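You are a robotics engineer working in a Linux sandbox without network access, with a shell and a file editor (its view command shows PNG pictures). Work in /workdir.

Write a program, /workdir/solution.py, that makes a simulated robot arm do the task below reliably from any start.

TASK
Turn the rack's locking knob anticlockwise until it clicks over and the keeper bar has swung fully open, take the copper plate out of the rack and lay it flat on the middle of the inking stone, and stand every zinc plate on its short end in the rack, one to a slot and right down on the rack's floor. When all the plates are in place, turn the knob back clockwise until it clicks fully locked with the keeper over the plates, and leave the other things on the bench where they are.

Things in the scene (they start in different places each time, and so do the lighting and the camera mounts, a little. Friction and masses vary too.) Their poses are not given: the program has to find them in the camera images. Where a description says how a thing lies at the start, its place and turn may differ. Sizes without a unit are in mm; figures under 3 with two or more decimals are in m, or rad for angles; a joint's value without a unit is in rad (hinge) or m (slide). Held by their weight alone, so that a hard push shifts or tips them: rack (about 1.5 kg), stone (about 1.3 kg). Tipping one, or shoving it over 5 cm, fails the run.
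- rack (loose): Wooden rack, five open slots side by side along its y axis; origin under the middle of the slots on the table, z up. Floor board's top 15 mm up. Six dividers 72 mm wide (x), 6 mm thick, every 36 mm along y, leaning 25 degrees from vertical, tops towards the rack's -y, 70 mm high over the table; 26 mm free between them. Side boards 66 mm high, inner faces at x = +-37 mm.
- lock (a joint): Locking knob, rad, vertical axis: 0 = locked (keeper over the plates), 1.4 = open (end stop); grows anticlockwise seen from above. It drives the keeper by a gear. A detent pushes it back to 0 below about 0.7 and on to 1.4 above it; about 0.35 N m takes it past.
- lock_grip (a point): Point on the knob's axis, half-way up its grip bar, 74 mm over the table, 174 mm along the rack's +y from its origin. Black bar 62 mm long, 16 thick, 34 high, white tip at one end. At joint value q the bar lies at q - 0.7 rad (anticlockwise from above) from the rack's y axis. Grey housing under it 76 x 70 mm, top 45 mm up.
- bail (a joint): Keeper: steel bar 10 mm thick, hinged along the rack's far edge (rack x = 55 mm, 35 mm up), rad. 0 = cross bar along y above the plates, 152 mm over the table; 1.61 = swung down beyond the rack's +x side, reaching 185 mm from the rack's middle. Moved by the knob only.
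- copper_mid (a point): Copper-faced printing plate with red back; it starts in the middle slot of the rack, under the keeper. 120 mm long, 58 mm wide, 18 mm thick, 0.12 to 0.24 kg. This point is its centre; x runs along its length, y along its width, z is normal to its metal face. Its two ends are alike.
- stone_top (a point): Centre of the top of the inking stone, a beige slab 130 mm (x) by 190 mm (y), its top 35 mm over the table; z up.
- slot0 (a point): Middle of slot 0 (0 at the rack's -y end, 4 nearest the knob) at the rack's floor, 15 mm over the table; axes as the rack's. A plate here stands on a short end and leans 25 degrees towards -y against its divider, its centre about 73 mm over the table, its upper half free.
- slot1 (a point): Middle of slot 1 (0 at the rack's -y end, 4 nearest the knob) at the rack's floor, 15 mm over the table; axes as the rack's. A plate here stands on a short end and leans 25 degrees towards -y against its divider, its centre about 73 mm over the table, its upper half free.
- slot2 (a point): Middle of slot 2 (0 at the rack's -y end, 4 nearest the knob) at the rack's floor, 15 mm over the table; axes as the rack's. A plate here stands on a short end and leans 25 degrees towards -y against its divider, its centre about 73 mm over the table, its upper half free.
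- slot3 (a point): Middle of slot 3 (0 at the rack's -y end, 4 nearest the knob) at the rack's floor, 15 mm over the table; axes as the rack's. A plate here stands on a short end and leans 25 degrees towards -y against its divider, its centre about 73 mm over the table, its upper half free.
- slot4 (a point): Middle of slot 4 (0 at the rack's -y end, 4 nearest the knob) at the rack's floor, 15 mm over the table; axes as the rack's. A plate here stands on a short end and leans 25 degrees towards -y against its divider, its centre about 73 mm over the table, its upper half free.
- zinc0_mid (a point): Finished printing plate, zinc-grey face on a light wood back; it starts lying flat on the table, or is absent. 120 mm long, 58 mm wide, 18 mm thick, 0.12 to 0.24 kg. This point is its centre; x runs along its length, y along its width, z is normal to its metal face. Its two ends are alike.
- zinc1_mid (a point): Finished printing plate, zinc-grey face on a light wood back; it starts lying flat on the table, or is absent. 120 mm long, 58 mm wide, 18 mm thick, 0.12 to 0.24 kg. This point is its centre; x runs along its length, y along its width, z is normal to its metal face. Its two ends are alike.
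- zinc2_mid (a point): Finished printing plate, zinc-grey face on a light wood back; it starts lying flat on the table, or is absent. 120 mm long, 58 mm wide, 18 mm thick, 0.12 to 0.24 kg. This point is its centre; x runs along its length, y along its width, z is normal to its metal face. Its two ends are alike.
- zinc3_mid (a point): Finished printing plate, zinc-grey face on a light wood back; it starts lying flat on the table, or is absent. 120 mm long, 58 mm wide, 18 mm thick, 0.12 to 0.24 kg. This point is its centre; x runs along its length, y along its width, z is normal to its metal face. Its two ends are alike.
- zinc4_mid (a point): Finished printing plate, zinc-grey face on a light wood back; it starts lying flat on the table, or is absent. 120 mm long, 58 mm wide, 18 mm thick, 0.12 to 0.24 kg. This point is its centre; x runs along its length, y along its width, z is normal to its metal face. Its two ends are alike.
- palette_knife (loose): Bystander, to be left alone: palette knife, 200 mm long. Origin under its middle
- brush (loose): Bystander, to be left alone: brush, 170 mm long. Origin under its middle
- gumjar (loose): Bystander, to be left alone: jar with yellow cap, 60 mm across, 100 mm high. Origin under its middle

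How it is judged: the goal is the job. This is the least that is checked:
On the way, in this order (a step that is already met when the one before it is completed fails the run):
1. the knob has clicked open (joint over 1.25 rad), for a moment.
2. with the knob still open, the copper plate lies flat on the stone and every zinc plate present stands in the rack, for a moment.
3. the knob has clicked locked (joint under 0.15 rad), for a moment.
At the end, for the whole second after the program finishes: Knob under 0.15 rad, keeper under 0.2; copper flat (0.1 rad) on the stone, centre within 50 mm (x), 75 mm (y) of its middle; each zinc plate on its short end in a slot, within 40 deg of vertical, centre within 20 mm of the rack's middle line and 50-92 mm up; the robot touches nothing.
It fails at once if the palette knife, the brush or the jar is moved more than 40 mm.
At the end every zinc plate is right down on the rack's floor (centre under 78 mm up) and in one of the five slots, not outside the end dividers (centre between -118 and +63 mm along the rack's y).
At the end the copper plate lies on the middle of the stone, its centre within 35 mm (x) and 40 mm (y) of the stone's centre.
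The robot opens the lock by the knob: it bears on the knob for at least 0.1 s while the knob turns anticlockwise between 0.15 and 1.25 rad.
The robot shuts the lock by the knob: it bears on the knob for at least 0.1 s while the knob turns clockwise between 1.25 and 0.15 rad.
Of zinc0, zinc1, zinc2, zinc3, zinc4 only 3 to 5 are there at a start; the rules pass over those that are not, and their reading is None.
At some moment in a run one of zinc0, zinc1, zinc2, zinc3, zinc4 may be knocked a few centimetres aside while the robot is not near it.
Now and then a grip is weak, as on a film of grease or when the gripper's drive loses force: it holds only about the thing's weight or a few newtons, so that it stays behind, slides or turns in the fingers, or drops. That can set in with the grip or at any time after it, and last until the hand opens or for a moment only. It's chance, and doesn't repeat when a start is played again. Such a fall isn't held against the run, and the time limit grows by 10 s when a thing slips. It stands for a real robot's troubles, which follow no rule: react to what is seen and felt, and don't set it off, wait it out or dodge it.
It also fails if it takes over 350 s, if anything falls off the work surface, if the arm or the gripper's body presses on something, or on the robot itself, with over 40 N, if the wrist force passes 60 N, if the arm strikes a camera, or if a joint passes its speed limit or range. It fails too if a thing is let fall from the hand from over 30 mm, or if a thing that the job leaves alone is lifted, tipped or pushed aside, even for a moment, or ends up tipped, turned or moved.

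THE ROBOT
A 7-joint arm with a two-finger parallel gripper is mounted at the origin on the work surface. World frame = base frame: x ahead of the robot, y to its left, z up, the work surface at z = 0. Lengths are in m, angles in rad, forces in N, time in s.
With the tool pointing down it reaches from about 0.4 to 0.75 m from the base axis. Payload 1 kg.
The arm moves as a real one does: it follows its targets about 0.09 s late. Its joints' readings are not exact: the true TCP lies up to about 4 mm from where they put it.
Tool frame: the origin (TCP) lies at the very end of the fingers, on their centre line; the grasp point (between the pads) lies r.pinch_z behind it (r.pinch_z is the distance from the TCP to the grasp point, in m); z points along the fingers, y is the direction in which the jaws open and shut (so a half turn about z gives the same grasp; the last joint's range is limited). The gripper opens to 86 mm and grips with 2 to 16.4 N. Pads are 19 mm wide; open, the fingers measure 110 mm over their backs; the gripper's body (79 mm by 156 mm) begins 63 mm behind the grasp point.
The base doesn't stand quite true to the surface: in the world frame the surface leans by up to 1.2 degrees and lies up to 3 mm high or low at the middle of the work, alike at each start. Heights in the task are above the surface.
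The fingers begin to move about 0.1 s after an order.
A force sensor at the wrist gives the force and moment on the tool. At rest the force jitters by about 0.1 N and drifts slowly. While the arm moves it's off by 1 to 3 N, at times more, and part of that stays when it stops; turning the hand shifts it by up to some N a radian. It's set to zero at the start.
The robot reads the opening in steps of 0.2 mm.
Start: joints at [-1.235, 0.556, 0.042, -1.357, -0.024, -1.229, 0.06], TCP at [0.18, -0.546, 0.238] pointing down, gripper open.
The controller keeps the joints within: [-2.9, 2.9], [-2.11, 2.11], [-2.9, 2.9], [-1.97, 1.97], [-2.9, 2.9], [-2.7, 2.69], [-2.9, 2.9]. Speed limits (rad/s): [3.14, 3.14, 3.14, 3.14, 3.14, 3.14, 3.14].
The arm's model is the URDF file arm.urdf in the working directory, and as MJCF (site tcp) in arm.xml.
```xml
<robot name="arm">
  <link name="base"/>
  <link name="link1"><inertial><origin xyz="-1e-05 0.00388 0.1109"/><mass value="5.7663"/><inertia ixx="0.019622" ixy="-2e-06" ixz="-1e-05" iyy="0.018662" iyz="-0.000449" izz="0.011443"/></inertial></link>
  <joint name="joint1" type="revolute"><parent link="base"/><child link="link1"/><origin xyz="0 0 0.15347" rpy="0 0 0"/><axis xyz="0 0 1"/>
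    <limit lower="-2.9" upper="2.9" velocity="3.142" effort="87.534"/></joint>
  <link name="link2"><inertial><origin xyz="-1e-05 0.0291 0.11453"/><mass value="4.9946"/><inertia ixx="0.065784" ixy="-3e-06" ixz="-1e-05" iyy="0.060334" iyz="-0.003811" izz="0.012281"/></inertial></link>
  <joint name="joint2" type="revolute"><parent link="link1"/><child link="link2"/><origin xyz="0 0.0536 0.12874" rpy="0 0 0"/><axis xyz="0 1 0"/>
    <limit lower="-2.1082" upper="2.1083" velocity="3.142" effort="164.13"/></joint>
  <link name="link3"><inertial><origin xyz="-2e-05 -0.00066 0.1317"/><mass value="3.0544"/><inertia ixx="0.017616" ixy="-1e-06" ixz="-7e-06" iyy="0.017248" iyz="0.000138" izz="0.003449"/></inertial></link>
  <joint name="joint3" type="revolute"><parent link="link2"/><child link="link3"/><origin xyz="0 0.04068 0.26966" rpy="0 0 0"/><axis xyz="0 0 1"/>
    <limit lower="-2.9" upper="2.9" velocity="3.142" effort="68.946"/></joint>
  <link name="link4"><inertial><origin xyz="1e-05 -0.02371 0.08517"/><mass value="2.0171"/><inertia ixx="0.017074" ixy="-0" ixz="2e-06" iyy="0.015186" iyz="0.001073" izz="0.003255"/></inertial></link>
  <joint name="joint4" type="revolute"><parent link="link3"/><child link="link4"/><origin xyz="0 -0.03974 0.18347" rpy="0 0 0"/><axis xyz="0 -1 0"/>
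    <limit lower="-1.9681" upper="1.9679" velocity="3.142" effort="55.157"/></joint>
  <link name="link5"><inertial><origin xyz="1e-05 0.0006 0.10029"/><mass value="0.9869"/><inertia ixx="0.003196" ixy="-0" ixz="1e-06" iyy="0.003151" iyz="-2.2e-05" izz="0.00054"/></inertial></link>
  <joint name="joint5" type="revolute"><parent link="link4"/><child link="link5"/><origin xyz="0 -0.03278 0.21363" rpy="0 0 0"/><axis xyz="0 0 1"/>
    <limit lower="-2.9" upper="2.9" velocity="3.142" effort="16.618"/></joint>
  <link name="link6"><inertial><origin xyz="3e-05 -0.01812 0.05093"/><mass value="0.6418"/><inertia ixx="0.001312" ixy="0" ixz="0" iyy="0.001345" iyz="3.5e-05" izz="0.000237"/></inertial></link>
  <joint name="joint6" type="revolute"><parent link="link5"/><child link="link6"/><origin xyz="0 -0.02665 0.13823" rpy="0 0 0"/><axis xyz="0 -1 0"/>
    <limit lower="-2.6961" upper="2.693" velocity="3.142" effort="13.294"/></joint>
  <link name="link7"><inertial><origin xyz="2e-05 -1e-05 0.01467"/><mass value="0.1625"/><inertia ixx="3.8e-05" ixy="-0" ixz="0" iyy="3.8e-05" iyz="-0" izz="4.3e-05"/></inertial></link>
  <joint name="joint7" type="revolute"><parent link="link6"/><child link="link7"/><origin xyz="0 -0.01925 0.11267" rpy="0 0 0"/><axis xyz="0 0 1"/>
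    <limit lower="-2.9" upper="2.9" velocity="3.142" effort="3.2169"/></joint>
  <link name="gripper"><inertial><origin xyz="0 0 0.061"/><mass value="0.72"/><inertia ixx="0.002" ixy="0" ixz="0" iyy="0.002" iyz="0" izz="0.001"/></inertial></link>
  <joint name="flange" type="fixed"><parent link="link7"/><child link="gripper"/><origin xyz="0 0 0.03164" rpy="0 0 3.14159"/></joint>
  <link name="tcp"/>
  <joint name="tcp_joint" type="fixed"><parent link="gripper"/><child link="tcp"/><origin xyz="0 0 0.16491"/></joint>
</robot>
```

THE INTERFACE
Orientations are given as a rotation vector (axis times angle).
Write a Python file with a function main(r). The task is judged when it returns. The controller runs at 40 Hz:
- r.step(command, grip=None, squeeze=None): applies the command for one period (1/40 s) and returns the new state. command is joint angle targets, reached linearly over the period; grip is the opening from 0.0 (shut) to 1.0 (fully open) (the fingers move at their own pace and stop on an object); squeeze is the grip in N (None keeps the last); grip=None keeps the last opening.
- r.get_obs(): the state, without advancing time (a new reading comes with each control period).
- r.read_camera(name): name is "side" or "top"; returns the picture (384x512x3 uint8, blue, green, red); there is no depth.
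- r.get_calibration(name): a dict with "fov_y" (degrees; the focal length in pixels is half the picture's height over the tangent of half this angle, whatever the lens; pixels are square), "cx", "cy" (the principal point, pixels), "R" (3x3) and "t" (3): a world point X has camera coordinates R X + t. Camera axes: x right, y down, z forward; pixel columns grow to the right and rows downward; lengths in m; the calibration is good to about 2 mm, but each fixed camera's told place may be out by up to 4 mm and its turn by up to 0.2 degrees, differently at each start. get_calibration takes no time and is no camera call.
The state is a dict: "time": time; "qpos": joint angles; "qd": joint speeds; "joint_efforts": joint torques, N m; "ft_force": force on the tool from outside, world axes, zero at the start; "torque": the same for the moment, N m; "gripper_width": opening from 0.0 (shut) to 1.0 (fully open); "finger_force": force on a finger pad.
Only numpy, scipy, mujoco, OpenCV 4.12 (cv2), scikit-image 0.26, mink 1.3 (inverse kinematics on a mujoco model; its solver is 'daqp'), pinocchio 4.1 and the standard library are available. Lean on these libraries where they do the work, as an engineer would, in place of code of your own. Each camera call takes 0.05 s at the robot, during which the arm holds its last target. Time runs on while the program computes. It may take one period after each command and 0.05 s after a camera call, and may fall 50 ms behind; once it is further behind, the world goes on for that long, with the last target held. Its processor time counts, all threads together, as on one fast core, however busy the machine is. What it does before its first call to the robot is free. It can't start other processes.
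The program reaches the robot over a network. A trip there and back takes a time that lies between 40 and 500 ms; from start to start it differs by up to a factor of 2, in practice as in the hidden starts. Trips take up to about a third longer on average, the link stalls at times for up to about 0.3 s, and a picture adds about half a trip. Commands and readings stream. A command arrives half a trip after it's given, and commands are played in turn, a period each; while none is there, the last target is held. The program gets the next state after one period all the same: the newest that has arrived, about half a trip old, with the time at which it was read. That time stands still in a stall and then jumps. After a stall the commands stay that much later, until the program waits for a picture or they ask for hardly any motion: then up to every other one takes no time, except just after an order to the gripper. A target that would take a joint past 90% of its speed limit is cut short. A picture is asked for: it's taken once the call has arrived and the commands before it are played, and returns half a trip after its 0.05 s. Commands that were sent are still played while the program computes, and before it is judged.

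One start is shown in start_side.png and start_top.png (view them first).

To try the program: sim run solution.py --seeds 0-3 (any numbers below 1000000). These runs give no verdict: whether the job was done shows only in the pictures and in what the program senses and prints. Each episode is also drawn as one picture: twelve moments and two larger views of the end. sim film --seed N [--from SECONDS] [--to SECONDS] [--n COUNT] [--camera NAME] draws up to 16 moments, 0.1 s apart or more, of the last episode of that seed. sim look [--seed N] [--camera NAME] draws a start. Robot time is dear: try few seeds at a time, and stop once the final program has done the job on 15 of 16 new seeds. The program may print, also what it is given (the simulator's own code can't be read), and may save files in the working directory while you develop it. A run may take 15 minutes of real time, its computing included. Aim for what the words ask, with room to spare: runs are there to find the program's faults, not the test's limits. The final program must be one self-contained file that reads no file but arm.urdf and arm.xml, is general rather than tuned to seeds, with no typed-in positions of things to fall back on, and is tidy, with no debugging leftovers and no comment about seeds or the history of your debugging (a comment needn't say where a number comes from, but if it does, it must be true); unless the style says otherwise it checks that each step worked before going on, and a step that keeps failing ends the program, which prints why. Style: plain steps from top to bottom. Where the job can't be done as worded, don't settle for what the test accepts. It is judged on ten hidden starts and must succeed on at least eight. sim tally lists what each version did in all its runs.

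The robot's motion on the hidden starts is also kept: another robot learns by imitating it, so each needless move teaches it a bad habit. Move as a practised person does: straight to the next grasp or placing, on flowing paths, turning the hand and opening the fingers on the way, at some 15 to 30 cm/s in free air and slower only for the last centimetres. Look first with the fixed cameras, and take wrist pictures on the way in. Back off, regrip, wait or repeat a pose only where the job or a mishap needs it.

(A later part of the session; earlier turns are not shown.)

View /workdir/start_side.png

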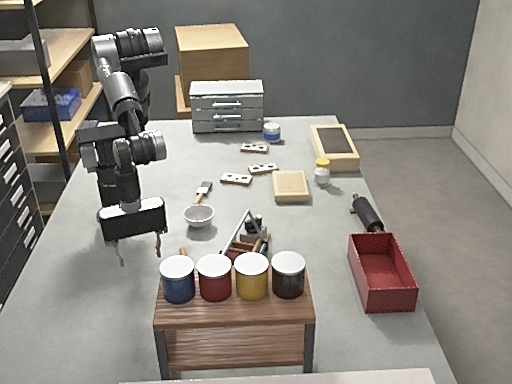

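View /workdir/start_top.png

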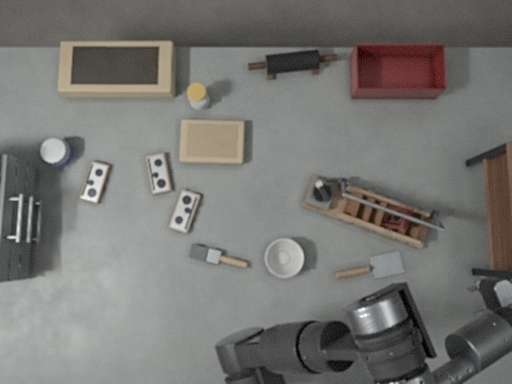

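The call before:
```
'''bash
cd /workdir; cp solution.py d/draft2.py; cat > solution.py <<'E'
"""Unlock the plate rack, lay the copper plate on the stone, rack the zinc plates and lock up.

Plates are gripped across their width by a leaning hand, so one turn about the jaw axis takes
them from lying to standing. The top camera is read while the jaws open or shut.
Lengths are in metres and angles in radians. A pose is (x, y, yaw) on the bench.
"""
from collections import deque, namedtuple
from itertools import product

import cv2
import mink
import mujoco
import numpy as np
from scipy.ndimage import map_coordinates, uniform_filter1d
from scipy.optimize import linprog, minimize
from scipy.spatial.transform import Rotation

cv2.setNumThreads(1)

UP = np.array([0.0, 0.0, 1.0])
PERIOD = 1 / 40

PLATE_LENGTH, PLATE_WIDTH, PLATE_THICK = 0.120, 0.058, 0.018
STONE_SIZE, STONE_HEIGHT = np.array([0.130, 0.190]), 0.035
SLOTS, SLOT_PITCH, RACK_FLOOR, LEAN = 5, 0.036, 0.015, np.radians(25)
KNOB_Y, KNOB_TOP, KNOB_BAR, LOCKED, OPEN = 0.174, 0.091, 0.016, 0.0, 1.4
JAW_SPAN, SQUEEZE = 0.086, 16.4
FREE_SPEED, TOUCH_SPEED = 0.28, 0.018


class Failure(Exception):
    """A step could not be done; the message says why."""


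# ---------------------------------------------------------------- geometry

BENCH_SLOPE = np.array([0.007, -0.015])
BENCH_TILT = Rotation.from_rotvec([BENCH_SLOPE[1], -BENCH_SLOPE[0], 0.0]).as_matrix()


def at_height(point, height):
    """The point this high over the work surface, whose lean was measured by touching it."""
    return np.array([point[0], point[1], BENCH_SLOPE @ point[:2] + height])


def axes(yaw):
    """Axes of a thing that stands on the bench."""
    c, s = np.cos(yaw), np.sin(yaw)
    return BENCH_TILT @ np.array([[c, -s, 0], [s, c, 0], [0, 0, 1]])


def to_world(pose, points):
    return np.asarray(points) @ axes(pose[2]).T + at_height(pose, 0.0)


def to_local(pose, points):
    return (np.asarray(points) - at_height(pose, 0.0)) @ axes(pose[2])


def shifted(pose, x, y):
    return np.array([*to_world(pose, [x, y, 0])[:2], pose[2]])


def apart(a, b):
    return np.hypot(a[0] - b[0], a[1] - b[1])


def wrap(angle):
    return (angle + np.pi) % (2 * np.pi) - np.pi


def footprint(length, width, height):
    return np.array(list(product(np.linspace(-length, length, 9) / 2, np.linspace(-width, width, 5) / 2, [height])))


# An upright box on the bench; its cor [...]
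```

        self.filled = {}  # slot: the side of its zinc plate that faces the knob
        self.fumbles = 0
        if not 3 <= self.zinc_count <= SLOTS:
            raise Failure(f"{self.zinc_count} zinc plates are to be seen instead of three to five")

    def correct(self, error):
        """Move everything from where the camera showed it to where the arm finds it."""
        self.first_view.correct(error)
        self.rack, self.stone = self.rack - error, self.stone - error
        self.plates = [plate._replace(pose=plate.pose - error) for plate in self.plates]
        self.bystanders = [box._replace(pose=box.pose - error) for box in self.bystanders]

    def obstacles(self, but=None):
        racked = [Box(shifted(self.rack, 0, (slot - 2) * SLOT_PITCH - 0.052), (0.07, 0.035), 0.132) for slot in self.filled]
        return (self.bystanders + rack_boxes(self.rack) + racked + [Box(self.stone, STONE_SIZE, STONE_HEIGHT)]
                + [plate_box(plate) for plate in self.plates if plate is not but])

    def loose(self, copper):
        return [plate for plate in self.plates if plate.copper == copper]

    def expected(self, copper):
        """How many plates of this kind are out of the rack."""
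        return int(self.copper_slot is None) if copper else self.zinc_count - len(self.filled)

    def missing(self):
        return any(len(self.loose(copper)) < self.expected(copper) for copper in (True, False))

    def lies_flat(self, plate):
        return (plate.side != "edge" and np.abs(plate.slope).max() < 0.03
                and min(abs(plate.base - height) for height in (0, STONE_HEIGHT)) < 0.002)

    def copper_in_place(self):
        return any(self.lies_flat(plate) and plate.base > 0 and apart(plate.pose, self.stone) < 0.022 for plate in self.loose(True))

    def forget(self, plate):
        self.plates = [other for other in self.plates if apart(other.pose, plate.pose) > 0.02]

    def place(self, view, pose, length, width, side):
        """The plate seen like this: as remembered if it has not moved, else resting on what is under it."""
        copper = view.sample(view.red, to_world(pose, footprint(0.6 * length, 0.5 * width, PLATE_THICK))).mean()
        copper = bool(copper > (0.2 if side == "face" else 0.42))
        if side == "back" and (width < 0.046 or length < 0.07):
            return Plate(view.along_ray(pose, PLATE_THICK, 0.035), copper, "edge")
        for old in self.plates:
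            seen = view.along_ray(pose, PLATE_THICK, old.base + PLATE_THICK)
            if old.side == side and apart(seen, old.pose) < 0.005 and abs(np.sin(seen[2] - old.pose[2])) < 0.1:
                return old._replace(pose=np.array([*seen[:2], old.pose[2] + wrap(2 * (seen[2] - old.pose[2])) / 2]))
        supports = self.bystanders + rack_boxes(self.rack) + [Box(self.stone, STONE_SIZE, STONE_HEIGHT)]
        if self.missing():  # a plate that fell may lie on another; one that was knocked has only moved
            supports += [plate_box(plate) for plate in self.plates]
        base = 0.0
        for _ in range(2):
            seen = view.along_ray(pose, PLATE_THICK, base + PLATE_THICK)
            base, slope = resting_plane(seen, min(length, PLATE_LENGTH), supports)
        if base < 0.002 and length < 0.1:
            base = np.sqrt(PLATE_LENGTH ** 2 - length ** 2) / 2
        return Plate(view.along_ray(pose, PLATE_THICK, base + PLATE_THICK), copper, side, base, slope)

    def note(self, view, thorough=False):
        """Bring the rack, its slots and the loose plates up to date with this view."""
        outline = to_world(self.rack, np.vstack([probe.points for probe in KNOB_END + SIDE_BOARDS]))
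        rack_in_sight = not view.hidden(outline).any()
        if self.filled and self.filled[max(self.filled)] == "face" and shows_zinc(view, self.rack, max(self.filled)) is False:
            del self.filled[max(self.filled)]
        seen = [self.place(view, *face, "face") for face in find_faces(view, [1.0, 0.86, 0.72] if thorough else [1.0])]
        if thorough or any(plate.side != "face" for plate in self.plates):
            known = [Box(view.along_ray(plate.pose, plate.base, 0.0), (PLATE_LENGTH, PLATE_WIDTH), 0) for plate in seen]
            backs = find_backs(view, self.first_view, self.rack_view if thorough and rack_in_sight else None, known, self.rack)
            for blob in sorted(backs, key=lambda blob: -blob[1] * blob[2]):
                plate = self.place(view, *blob, "back")
                if sum(other.copper == plate.copper for other in seen) < self.expected(plate.copper):
                    seen.append(plate)
        remembered, self.plates, self.in_sight = self.plates, list(seen), seen
        for old in remembered:
            points = to_world(old.pose, footprint(0.1, 0.04, old.base + 0.005))
            covered = view.hidden(points).any() or clearance(points, [plate_box(plate) for plate in seen]).min() < 0
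            if (covered and len(self.loose(old.copper)) < self.expected(old.copper)
                    and all(apart(old.pose, new.pose) > 0.012 for new in seen)):
                self.plates.append(old)
        if rack_in_sight and not thorough and not self.missing():
            self.rack = refine(view, self.rack, SIDE_BOARDS + KNOB_END + [white_tip(OPEN)])
            self.rack_view = view if self.copper_slot is None else None

    def note_slots(self, view):
        """Find a missing plate that has dropped into a slot, or stayed in one."""
        for slot in range(max(self.filled, default=-1) + 1, SLOTS):
            if len(self.loose(False)) < self.expected(False) and shows_zinc(view, self.rack, slot):
                self.filled[slot] = "face"
        if len(self.loose(True)) < self.expected(True):
            redness = [slot_colour(view, self.rack, slot, view.red) or 0.0 for slot in range(SLOTS)]
            if max(redness) > 0.42:
                self.copper_slot = int(np.argmax(redness))

    def keeper_is(self, view, knob):
        swung_out = np.ptp(keeper_profile(view, self.rack, OPEN) - keeper_profile(self.first_view, self.rack, OPEN)) > 0.14
        return swung_out if knob == OPEN else not swung_out and np.ptp(keeper_profile(view, self.rack, LOCKED)) > 0.1


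# ---------------------------------------------------------------- picking and setting down

def plan_pick(arm, bench, plates, grips, onward):
    """The best grasp on one of the plates: clear of its neighbours, with little turning, and such that
    `onward(grip)` finds a way on. Returns the plate, the grip, the descent and that way on."""
    options = []
    for plate in plates:
        boxes = [box for box in bench.obstacles(plate) if apart(box.pose, plate.pose) < 0.42]
        choices = list(product((1, -1), grips, HAND_OUTLINE))
        holds = [hold_lying(grip, plate.pose, plate.base, plate.slope, end) for end, grip, _ in choices]
        rooms = clearance(np.array([point + HAND_OUTLINE[choice[2]] @ hand.T for choice, (point, hand) in zip(choices, holds)]), boxes)
        unseen = all(plate is not other for other in bench.in_sight)
        for (end, grip, gap), (point, hand), room in zip(choices, holds, rooms.min(1)):
            turn = abs(wrap(plate.pose[2] + end * np.pi / 2))
            cost = (0.3 * turn + 2 * (turn > 2.3) + abs(grip.tilt - grips[0].tilt) + 0.6 * (grip.flip < 0)
                    + 0.5 * (grip.reach != grips[0].reach) + 0.6 * (gap < WIDE_GAP) + 3 * unseen
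                    + 120 * max(0, 0.012 - room) + 300 * max(0, 0.003 - room))
            options.append((cost, plate, grip, descent(point, hand, gap)))
    for _, plate, grip, ways in sorted(options, key=lambda option: option[0]):
        down = arm.route(ways)
        way_on = down and onward(grip)
        if way_on:
            return plate, grip, down, way_on
    return None


def grasp(arm, bench, plate, down):
    """Go down round the plate and shut the jaws; tells whether it is held."""
    arm.move(withdrawal(arm) + down)
    if np.linalg.norm(arm.pose()[0] - down[-1].point) < 0.007:
        arm.set_jaws(0.0)
        bench.note(arm.look())
        if arm.grips(PLATE_WIDTH):
            bench.forget(plate)
            return True
        arm.set_jaws(down[0].gap)
    print("The fingers missed a plate.")
    bench.forget(plate)
    return False


def let_go(arm, bench, plate=None):
    """Open the jaws and look over the bench meanwhile; `plate` is what should now lie there."""
    arm.set_jaws(0.078)
    bench.plates += [plate] if plate else []
    bench.note(arm.look())


def trail_to_free_spot(arm, bench, grip):
    """Ways that lay a held plate on the nearest roomy part of the bench."""
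    here = arm.pose()[0]
    spots = np.mgrid[0.36:0.72:0.03, -0.12:0.46:0.03].reshape(2, -1).T
    options = []
    for yaw in np.radians([-90, -45, -135]):
        point, hand = hold_lying(grip, np.array([0, 0, yaw]), 0.0)
        needed = np.vstack([footprint(0.17, 0.11, 0.0) @ axes(yaw).T, point + HAND_OUTLINE[WIDE_GAP][::2] @ hand.T,
                            footprint(0.31, 0.09, 0.06) @ axes(yaw).T])
        room = clearance(np.array([at_height(spot, 0.0) for spot in spots])[:, None] + needed, bench.obstacles()).min(1)
        options += [(apart(spot, here) + 0.1 * abs(yaw + np.pi / 2) + 30 * max(0, 0.015 - free), np.array([*spot, yaw]))
                    for spot, free in zip(spots, room)]
    for _, pose in sorted(options, key=lambda option: option[0])[:40]:
        ways = arm.route(trailing(*hold_lying(grip, pose, 0.0), axes(pose[2])[:, 0]))
        if ways:
            return ways
    return []


def lay_down(arm, ways):
    """Lay down a plate that sits askew in the fingers, and open them."""
    outcome = arm.move(rising(arm, 0.19, 0.08) + ways, holding=True)
    if outcome == "bump" and arm.pose()[0][2] > ways[1].point[2]:
        outcome = arm.move(rising(arm, 0.26, 0.05) + ways, holding=True)
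    if outcome == "bump" and arm.pose()[0][2] > ways[1].point[2]:
        raise Failure("the way to lay a plate down is blocked")
    arm.set_jaws(WIDE_GAP)


def search(arm, bench):
    """Swing the arm to one side of where it is, then to the other, until every plate is accounted for."""
    point = arm.pose()[0]
    bearing = np.arctan2(point[1], point[0])
    sides = [max(bearing - 0.85, -1.1), min(bearing + 0.85, 0.85), -1.1]
    for side in sides if bearing > -0.15 else [sides[1], sides[2], 0.85]:
        aside = Way(np.array([0.5 * np.cos(side), 0.5 * np.sin(side), 0.22]), hand_down(side / 2 - np.pi / 2), gap=WIDE_GAP)
        arm.move(withdrawal(arm) + arm.route([aside]))
        view = arm.look()
        bench.note_slots(view)
        bench.note(view, thorough=True)
        if not bench.missing():
            return
    raise Failure("a plate is nowhere to be seen")


# ---------------------------------------------------------------- the steps

def turn_knob(arm, bench, start, end, go_on=lambda: True):
    """Grasp the knob, turn it and let go, unless `go_on()` objects once the fingers are round it.

    Returns the view that shows the keeper in its new place, or None after an objection; and how far
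    the hand stood off its path before and after the turn, or None if it did not hold throughout.
    """
    for attempt in range(4):
        point, hand = hold_knob(bench.rack, start)
        hover = at_height(point, 0.21 if start == LOCKED else 0.16)
        reach = arm.route([Way(hover, hand, blend=0.06, gap=0.05), Way(point + 0.028 * UP, hand), Way(point, hand, 0.06, feel=UP)])
        turn = reach and arm.route([Way(*hold_knob(bench.rack, knob), 0.22, 0.02)
                                    for knob in np.linspace(start, end, 9)[1:]], reach[-1].q)
        if not turn:
            raise Failure("the knob is out of reach")
        if arm.move(withdrawal(arm) + reach) == "done":
            arm.set_jaws(0.0)
            if not go_on():
                arm.set_jaws(0.045)
                return None, None
            if arm.grips(KNOB_BAR):
                before = arm.pose(arm.state["qpos"])[0] - point
                held = arm.move(turn, bump=35.0) == "done" and not arm.faltered and attempt == 0
                arm.set_jaws(0.045)
                view = arm.look()
                if bench.keeper_is(view, end):
                    after = arm.pose(arm.robot.get_obs()["qpos"])[0] - turn[-1].point
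                    return view, (before, after) if held else None
        print("The knob has not clicked over.")
        arm.set_jaws(0.05)
        arm.move(rising(arm, 0.21, 0.0))
        view = arm.look()
        if bench.keeper_is(view, end):
            return view, None
        bench.rack = bench.rack + rack_shift(bench, view)
    raise Failure("the knob will not click over")


def rack_shift(bench, view):
    """How far the rack has moved from its known pose, going by the end that a hand on the knob leaves in sight."""
    probes = SIDE_BOARDS + SLOT_END
    return refine(view, bench.rack, probes) - bench.rack


def open_lock(arm, bench):
    """Open the lock. The turn drags the knob onto the hand's axis, which shows the camera's error."""
    first_fit = rack_shift(bench, bench.first_view)
    view, offsets = turn_knob(arm, bench, LOCKED, OPEN)
    knob = to_world(bench.rack, [0, KNOB_Y, 0])
    bench.rack = bench.rack + rack_shift(bench, view) - first_fit
    if offsets is not None:
        # The jaws centre the bar only across itself; the error along it turns with the hand.
        old_bar, new_bar = (axes(bench.rack[2]) @ bar_direction(angle) for angle in (LOCKED, OPEN))
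        drag = to_world(bench.rack, [0, KNOB_Y, 0]) - knob - offsets[1] + (offsets[0] @ old_bar) * new_bar
        error = np.linalg.solve(np.eye(3) - np.outer(new_bar, old_bar), drag)
        arm.camera_error = np.clip(error, -0.007, 0.007) * [1, 1, 0]
        bench.correct(arm.camera_error)


def plan_stone(arm, bench, grip):
    """The pose for the copper plate on the middle of the stone, and the ways that lay it there."""
    others = [box for box in bench.bystanders if box.height > STONE_HEIGHT] + rack_boxes(bench.rack)
    for swing, needed in [(swing, needed) for needed in (0.012, 0.0) for swing in (0, -0.35, 0.35, -0.7, 0.7)]:
        pose = np.array([*bench.stone[:2], bench.stone[2] - np.pi / 2 + swing])
        point, hand = hold_lying(grip, pose, STONE_HEIGHT)
        ways = clearance(point + HAND_OUTLINE[WIDE_GAP] @ hand.T, others).min() > needed and arm.route(laying(point, hand))
        if ways:
            return pose, ways
    return None


def carry_to_stone(arm, bench, grip, lift, pose, ways):
    """Lay the held copper plate on the stone; tells whether that went as planned."""
    outcome = arm.move(lift + ways, holding=True)
    point, hand = hold_lying(grip, pose, STONE_HEIGHT)
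    if outcome in ("touch", "done") and np.linalg.norm(arm.pose()[0] - point) < 0.015:
        let_go(arm, bench, Plate(pose, True, "face", STONE_HEIGHT))
        return True
    print("The copper plate slipped.")
    if outcome != "lost":
        lay_down(arm, arm.route(trailing(point, hand, axes(pose[2])[:, 0])) or trail_to_free_spot(arm, bench, grip))
    return False


def unrack_copper(arm, bench):
    """Draw the copper plate out of its slot and lay it on the stone."""
    floor, out, across = slot_frame(bench.rack, bench.copper_slot)
    settle = Rotation.from_rotvec(np.radians(6) * axes(bench.rack[2])[:, 0])  # its foot slides to the far divider
    for grip in END_GRIPS:
        point, hand = hold(grip, floor + SEAT * out - 0.005 * across, settle.apply(out), settle.apply(across))
        reach = arm.route([Way(point - 0.075 * hand[:, 2], hand, blend=0.04, gap=WIDE_GAP), Way(point - 0.03 * hand[:, 2], hand),
                           Way(point, hand, 0.06, feel=-hand[:, 2])])
        pull = reach and arm.route([Way(point + 0.035 * out, hand, 0.12), Way(point + 0.066 * out, hand, 0.15, 0.015),
                                    Way(point + 0.066 * out + 0.045 * UP + 0.02 * across, hand, blend=0.04)], reach[-1].q)
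        way_on = pull and plan_stone(arm, bench, grip)
        if way_on:
            break
    else:
        raise Failure("the copper plate or the stone is out of reach")
    arm.move(withdrawal(arm) + reach)
    bench.copper_slot = None
    if np.linalg.norm(arm.pose()[0] - point) < 0.007 and arm.grips(PLATE_WIDTH):
        return carry_to_stone(arm, bench, grip, pull, *way_on)
    print("The fingers missed the copper plate.")
    arm.set_jaws(WIDE_GAP)
    return False


def fetch_copper(arm, bench):
    """Bring a copper plate that lies anywhere else to the middle of the stone."""
    plan = plan_pick(arm, bench, bench.loose(True), MIDDLE_GRIPS, lambda grip: plan_stone(arm, bench, grip))
    if plan is None:
        raise Failure("the copper plate lies out of reach")
    plate, grip, down, way_on = plan
    return grasp(arm, bench, plate, down) and carry_to_stone(arm, bench, grip, rising(arm, 0.165, 0.1), *way_on)


def rack_zinc(arm, bench):
    """Stand one zinc plate in a slot. Filling from the far end keeps the room over the next slot free."""
    free = [slot for slot in range(SLOTS) if slot not in bench.filled]
    ahead = [slot for slot in free if slot > max(bench.filled, default=-1)]
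    slot, room = (ahead[0], 0.012) if ahead else (free[0], -0.001)
    grips = END_GRIPS if ahead else [grip._replace(tilt=np.radians(56), flip=-1) for grip in END_GRIPS[::12]]
    plan = plan_pick(arm, bench, bench.loose(False), grips, lambda grip: arm.route(insertion(grip, bench.rack, slot, room)))
    if plan is None:
        return shift_plate(arm, bench, bench.loose(False)[0])
    plate, grip, down, way_on = plan
    if not grasp(arm, bench, plate, down):
        return False
    way_in = arm.route(insertion(grip, bench.rack, slot, room)) or way_on
    outcome = arm.move(rising(arm, 0.17, 0.1) + way_in, holding=True)
    _, out, across = slot_frame(bench.rack, slot)
    seat = hold_in_slot(grip, bench.rack, slot)[0]
    raised = (arm.pose()[0] - seat) @ out
    if outcome == "touch" and 0.038 < raised < 0.072 and ahead:
        print("A zinc plate caught on a divider.")
        nudge = (0.009 if raised > 0.054 else -0.005) * across + (raised - 0.062) * (raised > 0.062) * out
        again = [way._replace(point=way.point + share * nudge) for way, share in zip(way_in[1:], (1, 0.7, 0, 0))]
        again[0] = again[0]._replace(point=again[0].point + 0.004 * out)
        outcome = arm.move(arm.route(again, arm.q), holding=True)
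        raised = (arm.pose()[0] - seat) @ out
    if outcome in ("touch", "done") and raised < 0.014:
        bench.filled[slot] = plate.side
        let_go(arm, bench)
        return True
    print("A zinc plate slipped." if outcome in ("slip", "lost") else "A zinc plate would not go into its slot.")
    if outcome in ("touch", "bump") and raised < 0.07:
        outcome = arm.move(arm.route([Way(*hold_in_slot(grip, bench.rack, slot, 0.1 if ahead else 0.15, room / 2), 0.12)], arm.q), holding=True)
    if outcome != "lost":
        lay_down(arm, trail_to_free_spot(arm, bench, grip))
    return False


def shift_plate(arm, bench, plate):
    """Move a plate that lies tilted, on something, or awkwardly, to a free part of the bench."""
    bench.forget(plate)
    plate = plate._replace(base=max(plate.base - 0.012 * bench.fumbles, 0.0))
    bench.plates.append(plate)
    plan = plan_pick(arm, bench, [plate], MIDDLE_GRIPS, lambda grip: True)
    if plan is None:
        raise Failure("a plate lies out of reach")
    _, grip, down, _ = plan
    if grasp(arm, bench, plate, down):
        bench.fumbles = 0
        lay_down(arm, trail_to_free_spot(arm, bench, grip))
    else:
        bench.fumbles += 1
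    return False


def topple_plate(arm, bench, plate):
    """Push over a plate that stands on an edge, towards the side with more room."""
    boxes = bench.obstacles(plate)
    room = {side: clearance(to_world(plate.pose, footprint(0.13, 0.06, 0.0) + [0, side * 0.045, 0]), boxes).min() for side in (1, -1)}
    for side, twist, tilt in product(sorted(room, key=room.get, reverse=True), (0, np.pi), (0, 0.4, -0.4)):
        hand = hand_down(plate.pose[2] + twist) @ Rotation.from_rotvec([0, tilt, 0]).as_matrix()
        start, end = (to_world(plate.pose, [0, side * y, 0.056]) for y in (-0.04, 0.025))
        ways = arm.route([Way(start + 0.09 * UP, hand, blend=0.04, gap=0.0), Way(start, hand, 0.1, feel=UP), Way(end, hand, 0.06)])
        if ways:
            arm.move(withdrawal(arm) + ways)
            bench.forget(plate)
            return False
    raise Failure("a plate stands on edge out of reach")


def place_plates(arm, bench):
    """Do the next thing that the plates need until all are in place, looking afresh after any mishap."""
    for _ in range(bench.zinc_count + 12):
        stray = next((plate for plate in bench.plates if not bench.lies_flat(plate)), None)
        if stray and stray.side == "edge":
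            went_well = topple_plate(arm, bench, stray)
        elif stray:
            went_well = shift_plate(arm, bench, stray)
        elif bench.copper_slot is not None:
            went_well = unrack_copper(arm, bench)
        elif bench.loose(True) and not bench.copper_in_place():
            went_well = fetch_copper(arm, bench)
        elif bench.loose(False) and len(bench.filled) < bench.zinc_count:
            went_well = rack_zinc(arm, bench)
        elif bench.missing():
            went_well = False
        else:
            return
        if not went_well:
            search(arm, bench)
    raise Failure("the plates are not in place after many tries")


def shut_lock(arm, bench):
    """Lock the rack if the plates are seen to be in place; tells whether they were."""
    def all_in_place():
        bench.note(arm.look())
        return len(bench.filled) == bench.zinc_count and bench.copper_in_place()

    view, _ = turn_knob(arm, bench, OPEN, LOCKED, all_in_place)
    return view is not None


def main(r):
    arm = Arm(r)
    try:
        bench = Bench(arm.look())
        open_lock(arm, bench)
        for _ in range(3):
            place_plates(arm, bench)
            if shut_lock(arm, bench):
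                break
        else:
            raise Failure("the plates do not stay in place")
        arm.move(rising(arm, 0.15, 0.0))
        print(f"Done: the copper plate is on the stone and {bench.zinc_count} zinc plates are locked in the rack.")
    except Failure as why:
        print(f"Stopped: {why}.")
E
cat >> harness.txt <<'E'
def _f(x):
    if isinstance(x, Plate): return 'P(%s %s %s %.3f %s)' % (x.pose.round(3), 'Cu' if x.copper else 'Zn', x.side, x.base, np.round(x.slope, 2))
    return str(np.round(x, 4)) if isinstance(x, (np.ndarray, float)) else str(x)
_A = {}
def _log(*a): print('%.1f' % _A['arm'].state['time'], *[_f(x) for x in a])
_init = Arm.__init__
def _i(s, r): _init(s, r); _A['arm'] = s
Arm.__init__ = _i
_mv = Arm.move
def _m(s, ways, **k):
    import sys
    o = _mv(s, ways, **k); n = sys._getframe(1).f_code.co_name
    if o != 'done' or n not in ('grasp', 'turn_knob'): _log(' ', n, o, 'to end %.1f' % (1e3 * np.linalg.norm(s.pose()[0] - ways[-1].point)), 'falter' if s.faltered and k else '')
    return o
Arm.move = _m
_nt = Bench.note
def _n(s, v, thorough=False):
    old = list(s.plates); r0 = s.rack.copy(); f0 = dict(s.filled); _nt(s, v, thorough)
    new = [p for p in s.plates if all(apart(p.pose, q.pose) > .005 for q in old)]
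    if new or thorough or s.missing() or f0 != s.filled or abs(s.rack - r0)[:2].max() > .0015:
        _log('  note', *new, 'n', len(s.plates), 'filled', s.filled, 'missing', s.missing(), 'cu', s.copper_slot, 'rack', (s.rack - r0).round(4))
Bench.note = _n
_pp = plan_pick
def plan_pick(arm, bench, plates, grips, onward):
    p = _pp(arm, bench, plates, grips, onward)
    if p: _log('pick', p[0], round(np.degrees(p[1].tilt)), p[1].flip, p[1].reach, p[2][0].gap, 'room %.3f' % clearance(p[2][-1].point + HAND_OUTLINE[p[2][0].gap] @ p[2][-1].hand.T, bench.obstacles(p[0])).min())
    return p
_ol = open_lock
def open_lock(arm, bench):
    _log('start', bench.rack, bench.stone, bench.zinc_count); _ol(arm, bench); _log('opened', arm.camera_error * 1e3)
E
sed -i "s/,\[\],np.zeros(3))/,[])/" tr.py
cat > plancheck.py <<'E'
# offline: run the planner on start pictures with an ideal robot; report clearances of hand and held plate along every path
from dev import *
import solution as S,sys,glob,time
from fake import R
np.set_printoptions(suppress=True,precision=3,linewidth=200)
ims=[(k,CAP[k]['top'][0],CAP[k]['top_cal']) for k in CAP]+[(f[5:],cv2.imread(f),CAP[3]['top_cal']) for f in sorted(glob.glob('pics/look_*'))]
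T=[]
for name,im,cal in ims:
    r=R(0);arm=S.Arm(r);v=S.View(im,cal,[])
    try:b=S.Bench(v)
    except S.Failure as e:print(name,e);continue
    rep=[];worst={}
    def sweep(ways,boxes,tag,grip=None,skip=0):
        Q,_=arm.trajectory(ways);m=9
        for q in Q[::2]:
            p,h=arm.pose(q);m=min(m,S.clearance(p+S.HAND_OUTLINE[.082][20 if tag!='go' else 0:]@h.T,boxes).min())
            if grip and p[2]>.06:
                p0,h0=S.hold(grip,np.zeros(3),np.array([1.,0,0]),np.array([0,0,1.]));P=p+((S.footprint(.12,.058,-.009)-p0)@h0)@h.T
                c=S.clearance(P,[x for x in boxes if x.size[1]!=.245 and x.height<.13]).min();worst['plate']=min(worst.get('plate',9),c)
        worst[tag]=min(worst.get(tag,9),m);arm.q=Q[-1];worst['qd']=max(worst.get('qd',0),abs(np.diff(Q,axis=0)).max()*40);return len(Q)/40
    k=arm.route([S.Way(*S.hold_knob(b.rack,q)) for q in np.linspace(0,1.4,9)]);k2=arm.route([S.Way(*S.hold_knob(b.rack,q)) for q in np.linspace(1.4,0,9)])
    st=next(((g,p) for g in S.END_GRIPS for p in [S.plan_stone(arm,b,g)] if p),None)
    arm.q=arm.solve(*S.hold_lying(st[0],st[1][0],.035));tt=0;cpu=0
    for slot in range(b.zinc_count):
        t0=time.process_time();pl=S.plan_pick(arm,b,b.plates,S.END_GRIPS,lambda g:arm.route(S.insertion(g,b.rack,slot,.012)));cpu=max(cpu,time.process_time()-t0)
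        if not pl:rep.append('NONE');break
        p,g,down,on=pl;b.forget(p);bx=b.obstacles()
        room=S.clearance(down[-1].point+S.HAND_OUTLINE[down[0].gap]@down[-1].hand.T,bx).min()
        rep.append('%d%s%s%s:%.0f'%(round(np.degrees(g.tilt)),'f'*(g.flip<0),'r'*(g.reach>.03),'n'*(down[0].gap<.08),room*1e3))
        w=S.withdrawal(arm)
        tt+=sweep(w+down,[x for x in bx if x.size[1]!=.245 and x.height<.13 and not (slot==0 and x.height==.035)],'go')
        tt+=sweep(S.rising(arm,.17,.1)+on[:-1],bx,'carry',g);b.filled[slot]='face'
    print(name,b.rack,len(b.bystanders),'knob',bool(k and k2),'st',round(np.degrees(st[0].tilt)),round(st[1][0][2]-b.stone[2]+np.pi/2,2),rep,{a:round(float(x),3) for a,x in worst.items()},'t/pl %.1f cpu %.2f'%(tt/b.zinc_count,cpu))
    b=S.Bench(v);im=im.copy()
    for bx,col in [(x,(0,0,255)) for x in b.bystanders]+[(S.plate_box(p),(0,255,0)) for p in b.plates]+[(S.Box(b.stone,S.STONE_SIZE,.035),(255,0,0)),(S.rack_boxes(b.rack)[0],(255,0,0))]:
        c=np.array([[1,1],[1,-1],[-1,-1],[-1,1]])*np.array(bx.size)/2;u=v.project(S.to_world(bx.pose,np.c_[c,np.full(4,bx.height)]));cv2.polylines(im,[(u*16).astype('i4')],True,col,1,cv2.LINE_AA,4)
    T.append(im[60:310,40:470])
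T=T[12:]
for j in range(2):cv2.imwrite('d/m%d.png'%j,np.vstack([np.hstack(T[j*20+i:j*20+i+4]) for i in range(0,20,4)]))
E
python plancheck.py
```

```text
0 [ 0.41  -0.353  0.021] 7 knob True st 40 0.0 ['40:18', '40:66', '40:68'] {'go': 0.018, 'qd': 0.704, 'plate': 0.011, 'carry': 0.018} t/pl 8.5 cpu 0.04
1 [ 0.437 -0.321  0.01 ] 7 knob True st 40 0.0 ['40:19', '40:32', '40:11'] {'go': 0.011, 'qd': 1.258, 'plate': -0.0, 'carry': 0.017} t/pl 7.6 cpu 0.06
2 [ 0.52  -0.319 -0.311] 7 knob True st 40 0.0 ['40:28', '40:26', '32:39'] {'go': 0.01, 'qd': 1.4, 'plate': -0.004, 'carry': 0.028} t/pl 8.2 cpu 0.04
3 [ 0.427 -0.33  -0.114] 7 knob True st 40 0.0 ['40:45', '40:37', '24:21'] {'go': 0.017, 'qd': 1.249, 'plate': 0.001, 'carry': 0.021} t/pl 8.1 cpu 0.04
4 [ 0.503 -0.395 -0.315] 7 knob True st 40 0.0 ['40:62', '40:17', '32:26', '40:68'] {'go': 0.012, 'qd': 1.4, 'plate': 0.004, 'carry': 0.017} t/pl 9.1 cpu 0.09
5 [ 0.468 -0.385 -0.028] 7 knob True st 40 0.0 ['40:24', '40:62', '40:49', '40:22', '40:111'] {'go': 0.011, 'qd': 0.794, 'plate': 0.0, 'carry': 0.03} t/pl 8.3 cpu 0.07
6 [ 0.552 -0.265  0.049] 7 knob True st 40 0.0 ['40:40', '40:41', '32:13', '40:20', '40:79'] {'go': -0.0, 'qd': 1.4, 'plate': -0.005, 'carry': 0.024} t/pl 8.0 cpu 0.07
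7 [ 0.42  -0.375 -0.253] 7 knob True st 40 0.0 ['40:36', '40:35', '40:55', '40:32'] {'go': 0.025, 'qd': 1.261, 'plate': -0.002, 'carry': 0.032} t/pl 8.2 cpu 0.06
8 [ 0.406 -0.357 -0.034] 7 knob True st 40 0.0 ['40:27', '40:37', '40:57', '40:33', '40:17'] {'go': 0.017, 'qd': 1.4, 'plate': 0.014, 'carry': 0.017} t/pl 7.9 cpu 0.07
9 [ 0.407 -0.31  -0.038] 7 knob True st 40 0.0 ['32:14', '40:59', '40:90', '40:9'] {'go': 0.009, 'qd': 1.4, 'plate': -0.005, 'carry': 0.014} t/pl 8.2 cpu 0.07
10 [ 0.569 -0.283 -0.291] 7 knob True st 40 0.0 ['32:37', '40:85', '16:76'] {'go': 0.009, 'qd': 1.4, 'plate': 0.001, 'carry': 0.036} t/pl 7.2 cpu 0.06
11 [ 0.527 -0.188 -0.16 ] 7 knob True st 40 0.0 ['40:45', '24:26', '24:11', '16:102', '40:17'] {'go': -0.002, 'qd': 1.4, 'plate': 0.003, 'carry': 0.011} t/pl 6.9 cpu 0.08
look_19.png [ 0.475 -0.177 -0.285] 5 knob True st 40 0.0 ['40:16', '40:117', '32:118'] {'go': 0.016, 'qd': 1.4, 'plate': 0.015, 'carry': 0.016} t/pl 8.6 cpu 0.05
look_20.png [ 0.501 -0.218 -0.101] 7 knob True st 40 0.0 ['32:26', '40:17', '40:79'] {'go': -0.002, 'qd': 1.4, 'plate': -0.003, 'carry': 0.017} t/pl 7.5 cpu 0.05
look_21.png [ 0.569 -0.258 -0.18 ] 7 knob True st 40 0.0 ['40:23', '40:17', '40:70', '40:79', '40:37'] {'go': 0.017, 'qd': 1.4, 'plate': -0.001, 'carry': 0.023} t/pl 7.7 cpu 0.07
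look_22.png [ 0.548 -0.364  0.048] 7 knob True st 40 0.0 ['40:16', '40:56', '40:92', '16:13'] {'go': 0.013, 'qd': 1.4, 'plate': 0.02, 'carry': 0.016} t/pl 8.4 cpu 0.05
look_23.png [ 0.449 -0.39   0.065] 7 knob True st 40 0.0 ['40:30', '40:45', '40:45', '40:13'] {'go': 0.013, 'qd': 0.867, 'plate': 0.002, 'carry': 0.034} t/pl 8.7 cpu 0.05
look_24.png [ 0.482 -0.309 -0.136] 7 knob True st 40 0.0 ['40:25', '40:24', '40:67', '16:35', '32:1'] {'go': 0.001, 'qd': 1.4, 'plate': 0.002, 'carry': 0.001} t/pl 8.2 cpu 0.13
look_25.png [ 0.553 -0.285 -0.107] 7 knob True st 40 0.0 ['40:17', '40:22', '40:60'] {'go': 0.003, 'qd': 1.148, 'plate': -0.004, 'carry': 0.014} t/pl 7.6 cpu 0.04
look_26.png [ 0.504 -0.182  0.061] 7 knob True st 40 0.0 ['40:28', '40:23', '24:110', '16:22'] {'go': 0.015, 'qd': 1.4, 'plate': 0.002, 'carry': 0.022} t/pl 7.6 cpu 0.05
look_27.png [ 0.455 -0.271 -0.196] 7 knob True st 40 0.0 ['32:50', '40:34', '40:109'] {'go': 0.012, 'qd': 1.4, 'plate': 0.012, 'carry': 0.034} t/pl 8.8 cpu 0.04
look_28.png [ 0.448 -0.354  0.015] 9 knob True st 40 0.0 ['40:17', '40:21', '40:105', '24:17', '40:17'] {'go': 0.017, 'qd': 1.362, 'plate': 0.003, 'carry': 0.017} t/pl 8.4 cpu 0.07
look_29.png [ 0.417 -0.317 -0.058] 7 knob True st 40 0.0 ['40:34', '40:34', '40:42', '24:76', '56r:14'] {'go': -0.029, 'qd': 1.4, 'plate': -0.002, 'carry': 0.013} t/pl 8.0 cpu 0.07
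look_30.png [ 0.498 -0.267 -0.044] 7 knob True st 40 -0.35 ['40:56', '40:44', '40:80'] {'go': 0.011, 'qd': 1.03, 'plate': -0.002, 'carry': 0.041} t/pl 7.5 cpu 0.04
look_31.png [ 0.503 -0.242 -0.328] 7 knob True st 40 0.0 ['40:34', '40:59', '40:105'] {'go': -0.003, 'qd': 1.4, 'plate': -0.001, 'carry': 0.034} t/pl 8.4 cpu 0.04
look_32.png [ 0.504 -0.409 -0.076] 7 knob True st 40 0.0 ['40:28', '40:17', '24:11'] {'go': 0.011, 'qd': 0.882, 'plate': -0.003, 'carry': 0.011} t/pl 7.8 cpu 0.04
look_33.png [ 0.516 -0.244 -0.288] 7 knob True st 40 0.0 ['40:34', '40:17', '40:17', '40:22', '40:50'] {'go': 0.002, 'qd': 1.157, 'plate': -0.002, 'carry': 0.017} t/pl 7.8 cpu 0.15
look_34.png [ 0.529 -0.224  0.021] 7 knob True st 40 0.0 ['40:34', '40:14', '40:34', '40:22', '40:31'] {'go': 0.006, 'qd': 1.332, 'plate': -0.001, 'carry': 0.03} t/pl 7.7 cpu 0.11
look_35.png [ 0.895 -0.385 -0.005] 7 knob False st 40 0.0 ['NONE'] {} t/pl 0.0 cpu 1.10
look_36.png [ 0.533 -0.216  0.025] 7 knob True st 40 0.0 ['40:17', '40:51', '40:29', '32f:104'] {'go': 0.004, 'qd': 1.4, 'plate': -0.001, 'carry': 0.028} t/pl 7.7 cpu 0.05
look_37.png [ 0.441 -0.37  -0.21 ] 7 knob True st 40 0.0 ['40:15', '40:32', '40:62', '40:33'] {'go': 0.014, 'qd': 1.241, 'plate': -0.008, 'carry': 0.014} t/pl 8.1 cpu 0.05
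look_38.png [ 0.385 -0.4   -0.078] 7 knob True st 40 0.0 ['40:61', '40:32', '40:24', '32:11'] {'go': 0.011, 'qd': 1.177, 'plate': -0.002, 'carry': 0.024} t/pl 8.7 cpu 0.05
look_39.png [ 0.454 -0.404 -0.139] 7 knob True st 40 0.0 ['40:32', '40:22', '40:39', '32:24'] {'go': 0.019, 'qd': 1.069, 'plate': 0.002, 'carry': 0.024} t/pl 8.8 cpu 0.05
look_40.png [ 0.461 -0.408 -0.045] 7 knob True st 40 0.0 ['40:41', '40:25', '24:11'] {'go': 0.011, 'qd': 1.4, 'plate': 0.0, 'carry': 0.011} t/pl 8.7 cpu 0.05
look_41.png [ 0.513 -0.263 -0.213] 7 knob True st 40 0.0 ['40:32', '32:39', '40:43'] {'go': 0.018, 'qd': 1.4, 'plate': 0.004, 'carry': 0.024} t/pl 7.7 cpu 0.05
look_42.png [ 0.445 -0.221 -0.113] 7 knob True st 40 0.0 ['40:33', '40:34', '40:26', '24:46'] {'go': 0.022, 'qd': 1.4, 'plate': 0.003, 'carry': 0.025} t/pl 7.6 cpu 0.05
look_43.png [ 0.46  -0.341 -0.018] 7 knob True st 40 0.0 ['32:39', '40:17', '40:60', '40:17'] {'go': 0.017, 'qd': 1.4, 'plate': 0.001, 'carry': 0.017} t/pl 8.2 cpu 0.06
look_44.png [ 0.557 -0.322 -0.226] 9 knob True st 40 0.0 ['24:59', '40:22', '24:34'] {'go': 0.014, 'qd': 1.4, 'plate': 0.011, 'carry': 0.034} t/pl 8.3 cpu 0.06
look_45.png [ 0.529 -0.212  0.079] 7 knob True st 32 0.35 ['32:39', '24:39', '40:88', '40:11'] {'go': 0.004, 'qd': 1.4, 'plate': 0.005, 'carry': 0.011} t/pl 7.3 cpu 0.08
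look_46.png [ 0.519 -0.32  -0.157] 7 knob True st 40 0.0 ['40:17', '40:62', '40:34', '40:58'] {'go': 0.009, 'qd': 0.714, 'plate': -0.005, 'carry': 0.017} t/pl 8.3 cpu 0.05
look_47.png [ 0.524 -0.292 -0.208] 7 knob True st 40 0.0 ['40:16', '40:34', '40:106', '40:45'] {'go': 0.006, 'qd': 1.4, 'plate': -0.007, 'carry': 0.016} t/pl 8.1 cpu 0.06
look_48.png [ 0.405 -0.375  0.049] 5 knob True st 40 0.0 ['40:73', '40:43', '40:41'] {'go': 0.025, 'qd': 1.4, 'plate': 0.011, 'carry': 0.042} t/pl 8.7 cpu 0.27
look_49.png [ 0.517 -0.308 -0.294] 7 knob True st 40 0.0 ['40:30', '40:17', '40:48', '40:32', '24:43'] {'go': 0.012, 'qd': 1.4, 'plate': -0.002, 'carry': 0.017} t/pl 8.0 cpu 0.07
look_50.png [ 0.54  -0.264  0.044] 7 knob True st 40 0.0 ['40:31', '40:34', '16:17'] {'go': 0.005, 'qd': 1.4, 'plate': -0.003, 'carry': 0.029} t/pl 7.2 cpu 0.04
look_51.png [ 0.422 -0.406 -0.109] 7 knob True st 40 0.0 ['40:14', '40:35', '40:59', '32:8', '40:102'] {'go': 0.008, 'qd': 1.021, 'plate': 0.007, 'carry': 0.006} t/pl 8.8 cpu 0.06
look_52.png [ 0.403 -0.243 -0.235] 7 knob True st 40 -0.35 ['40:27', '40:17', '40:67', '40:149'] {'go': 0.011, 'qd': 1.4, 'plate': -0.003, 'carry': 0.017} t/pl 7.7 cpu 0.14
look_53.png [ 0.519 -0.217 -0.004] 7 knob True st 40 -0.35 ['40:64', '40:16', '40:41', '16:5'] {'go': -0.003, 'qd': 1.4, 'plate': -0.006, 'carry': 0.003} t/pl 7.0 cpu 0.09
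look_54.png [ 0.397 -0.284  0.083] 5 knob False st 40 0.0 ['40:62', '24:15', '40:17', '40:73'] {'go': -0.005, 'qd': 0.905, 'plate': -0.023, 'carry': 0.015} t/pl 8.2 cpu 0.06
look_55.png [ 0.42  -0.358 -0.075] 5 knob True st 40 0.0 ['40:17', '40:109', '40:123'] {'go': 0.025, 'qd': 1.014, 'plate': 0.009, 'carry': 0.017} t/pl 8.8 cpu 0.03
look_56.png [ 0.548 -0.314 -0.054] 7 knob True st 40 0.0 ['40:13', '40:15', '40:44', '32:28', '40:75'] {'go': 0.002, 'qd': 1.4, 'plate': 0.004, 'carry': 0.013} t/pl 8.0 cpu 0.07
look_57.png [ 0.891 -0.368  0.043] 7 knob False st 40 0.0 ['NONE'] {} t/pl 0.0 cpu 1.82
look_58.png [ 0.37  -0.283 -0.317] 7 knob True st 40 0.0 ['40:32', '40:11', '40:60', '24:12'] {'go': 0.001, 'qd': 1.359, 'plate': -0.009, 'carry': 0.012} t/pl 8.0 cpu 0.05
```

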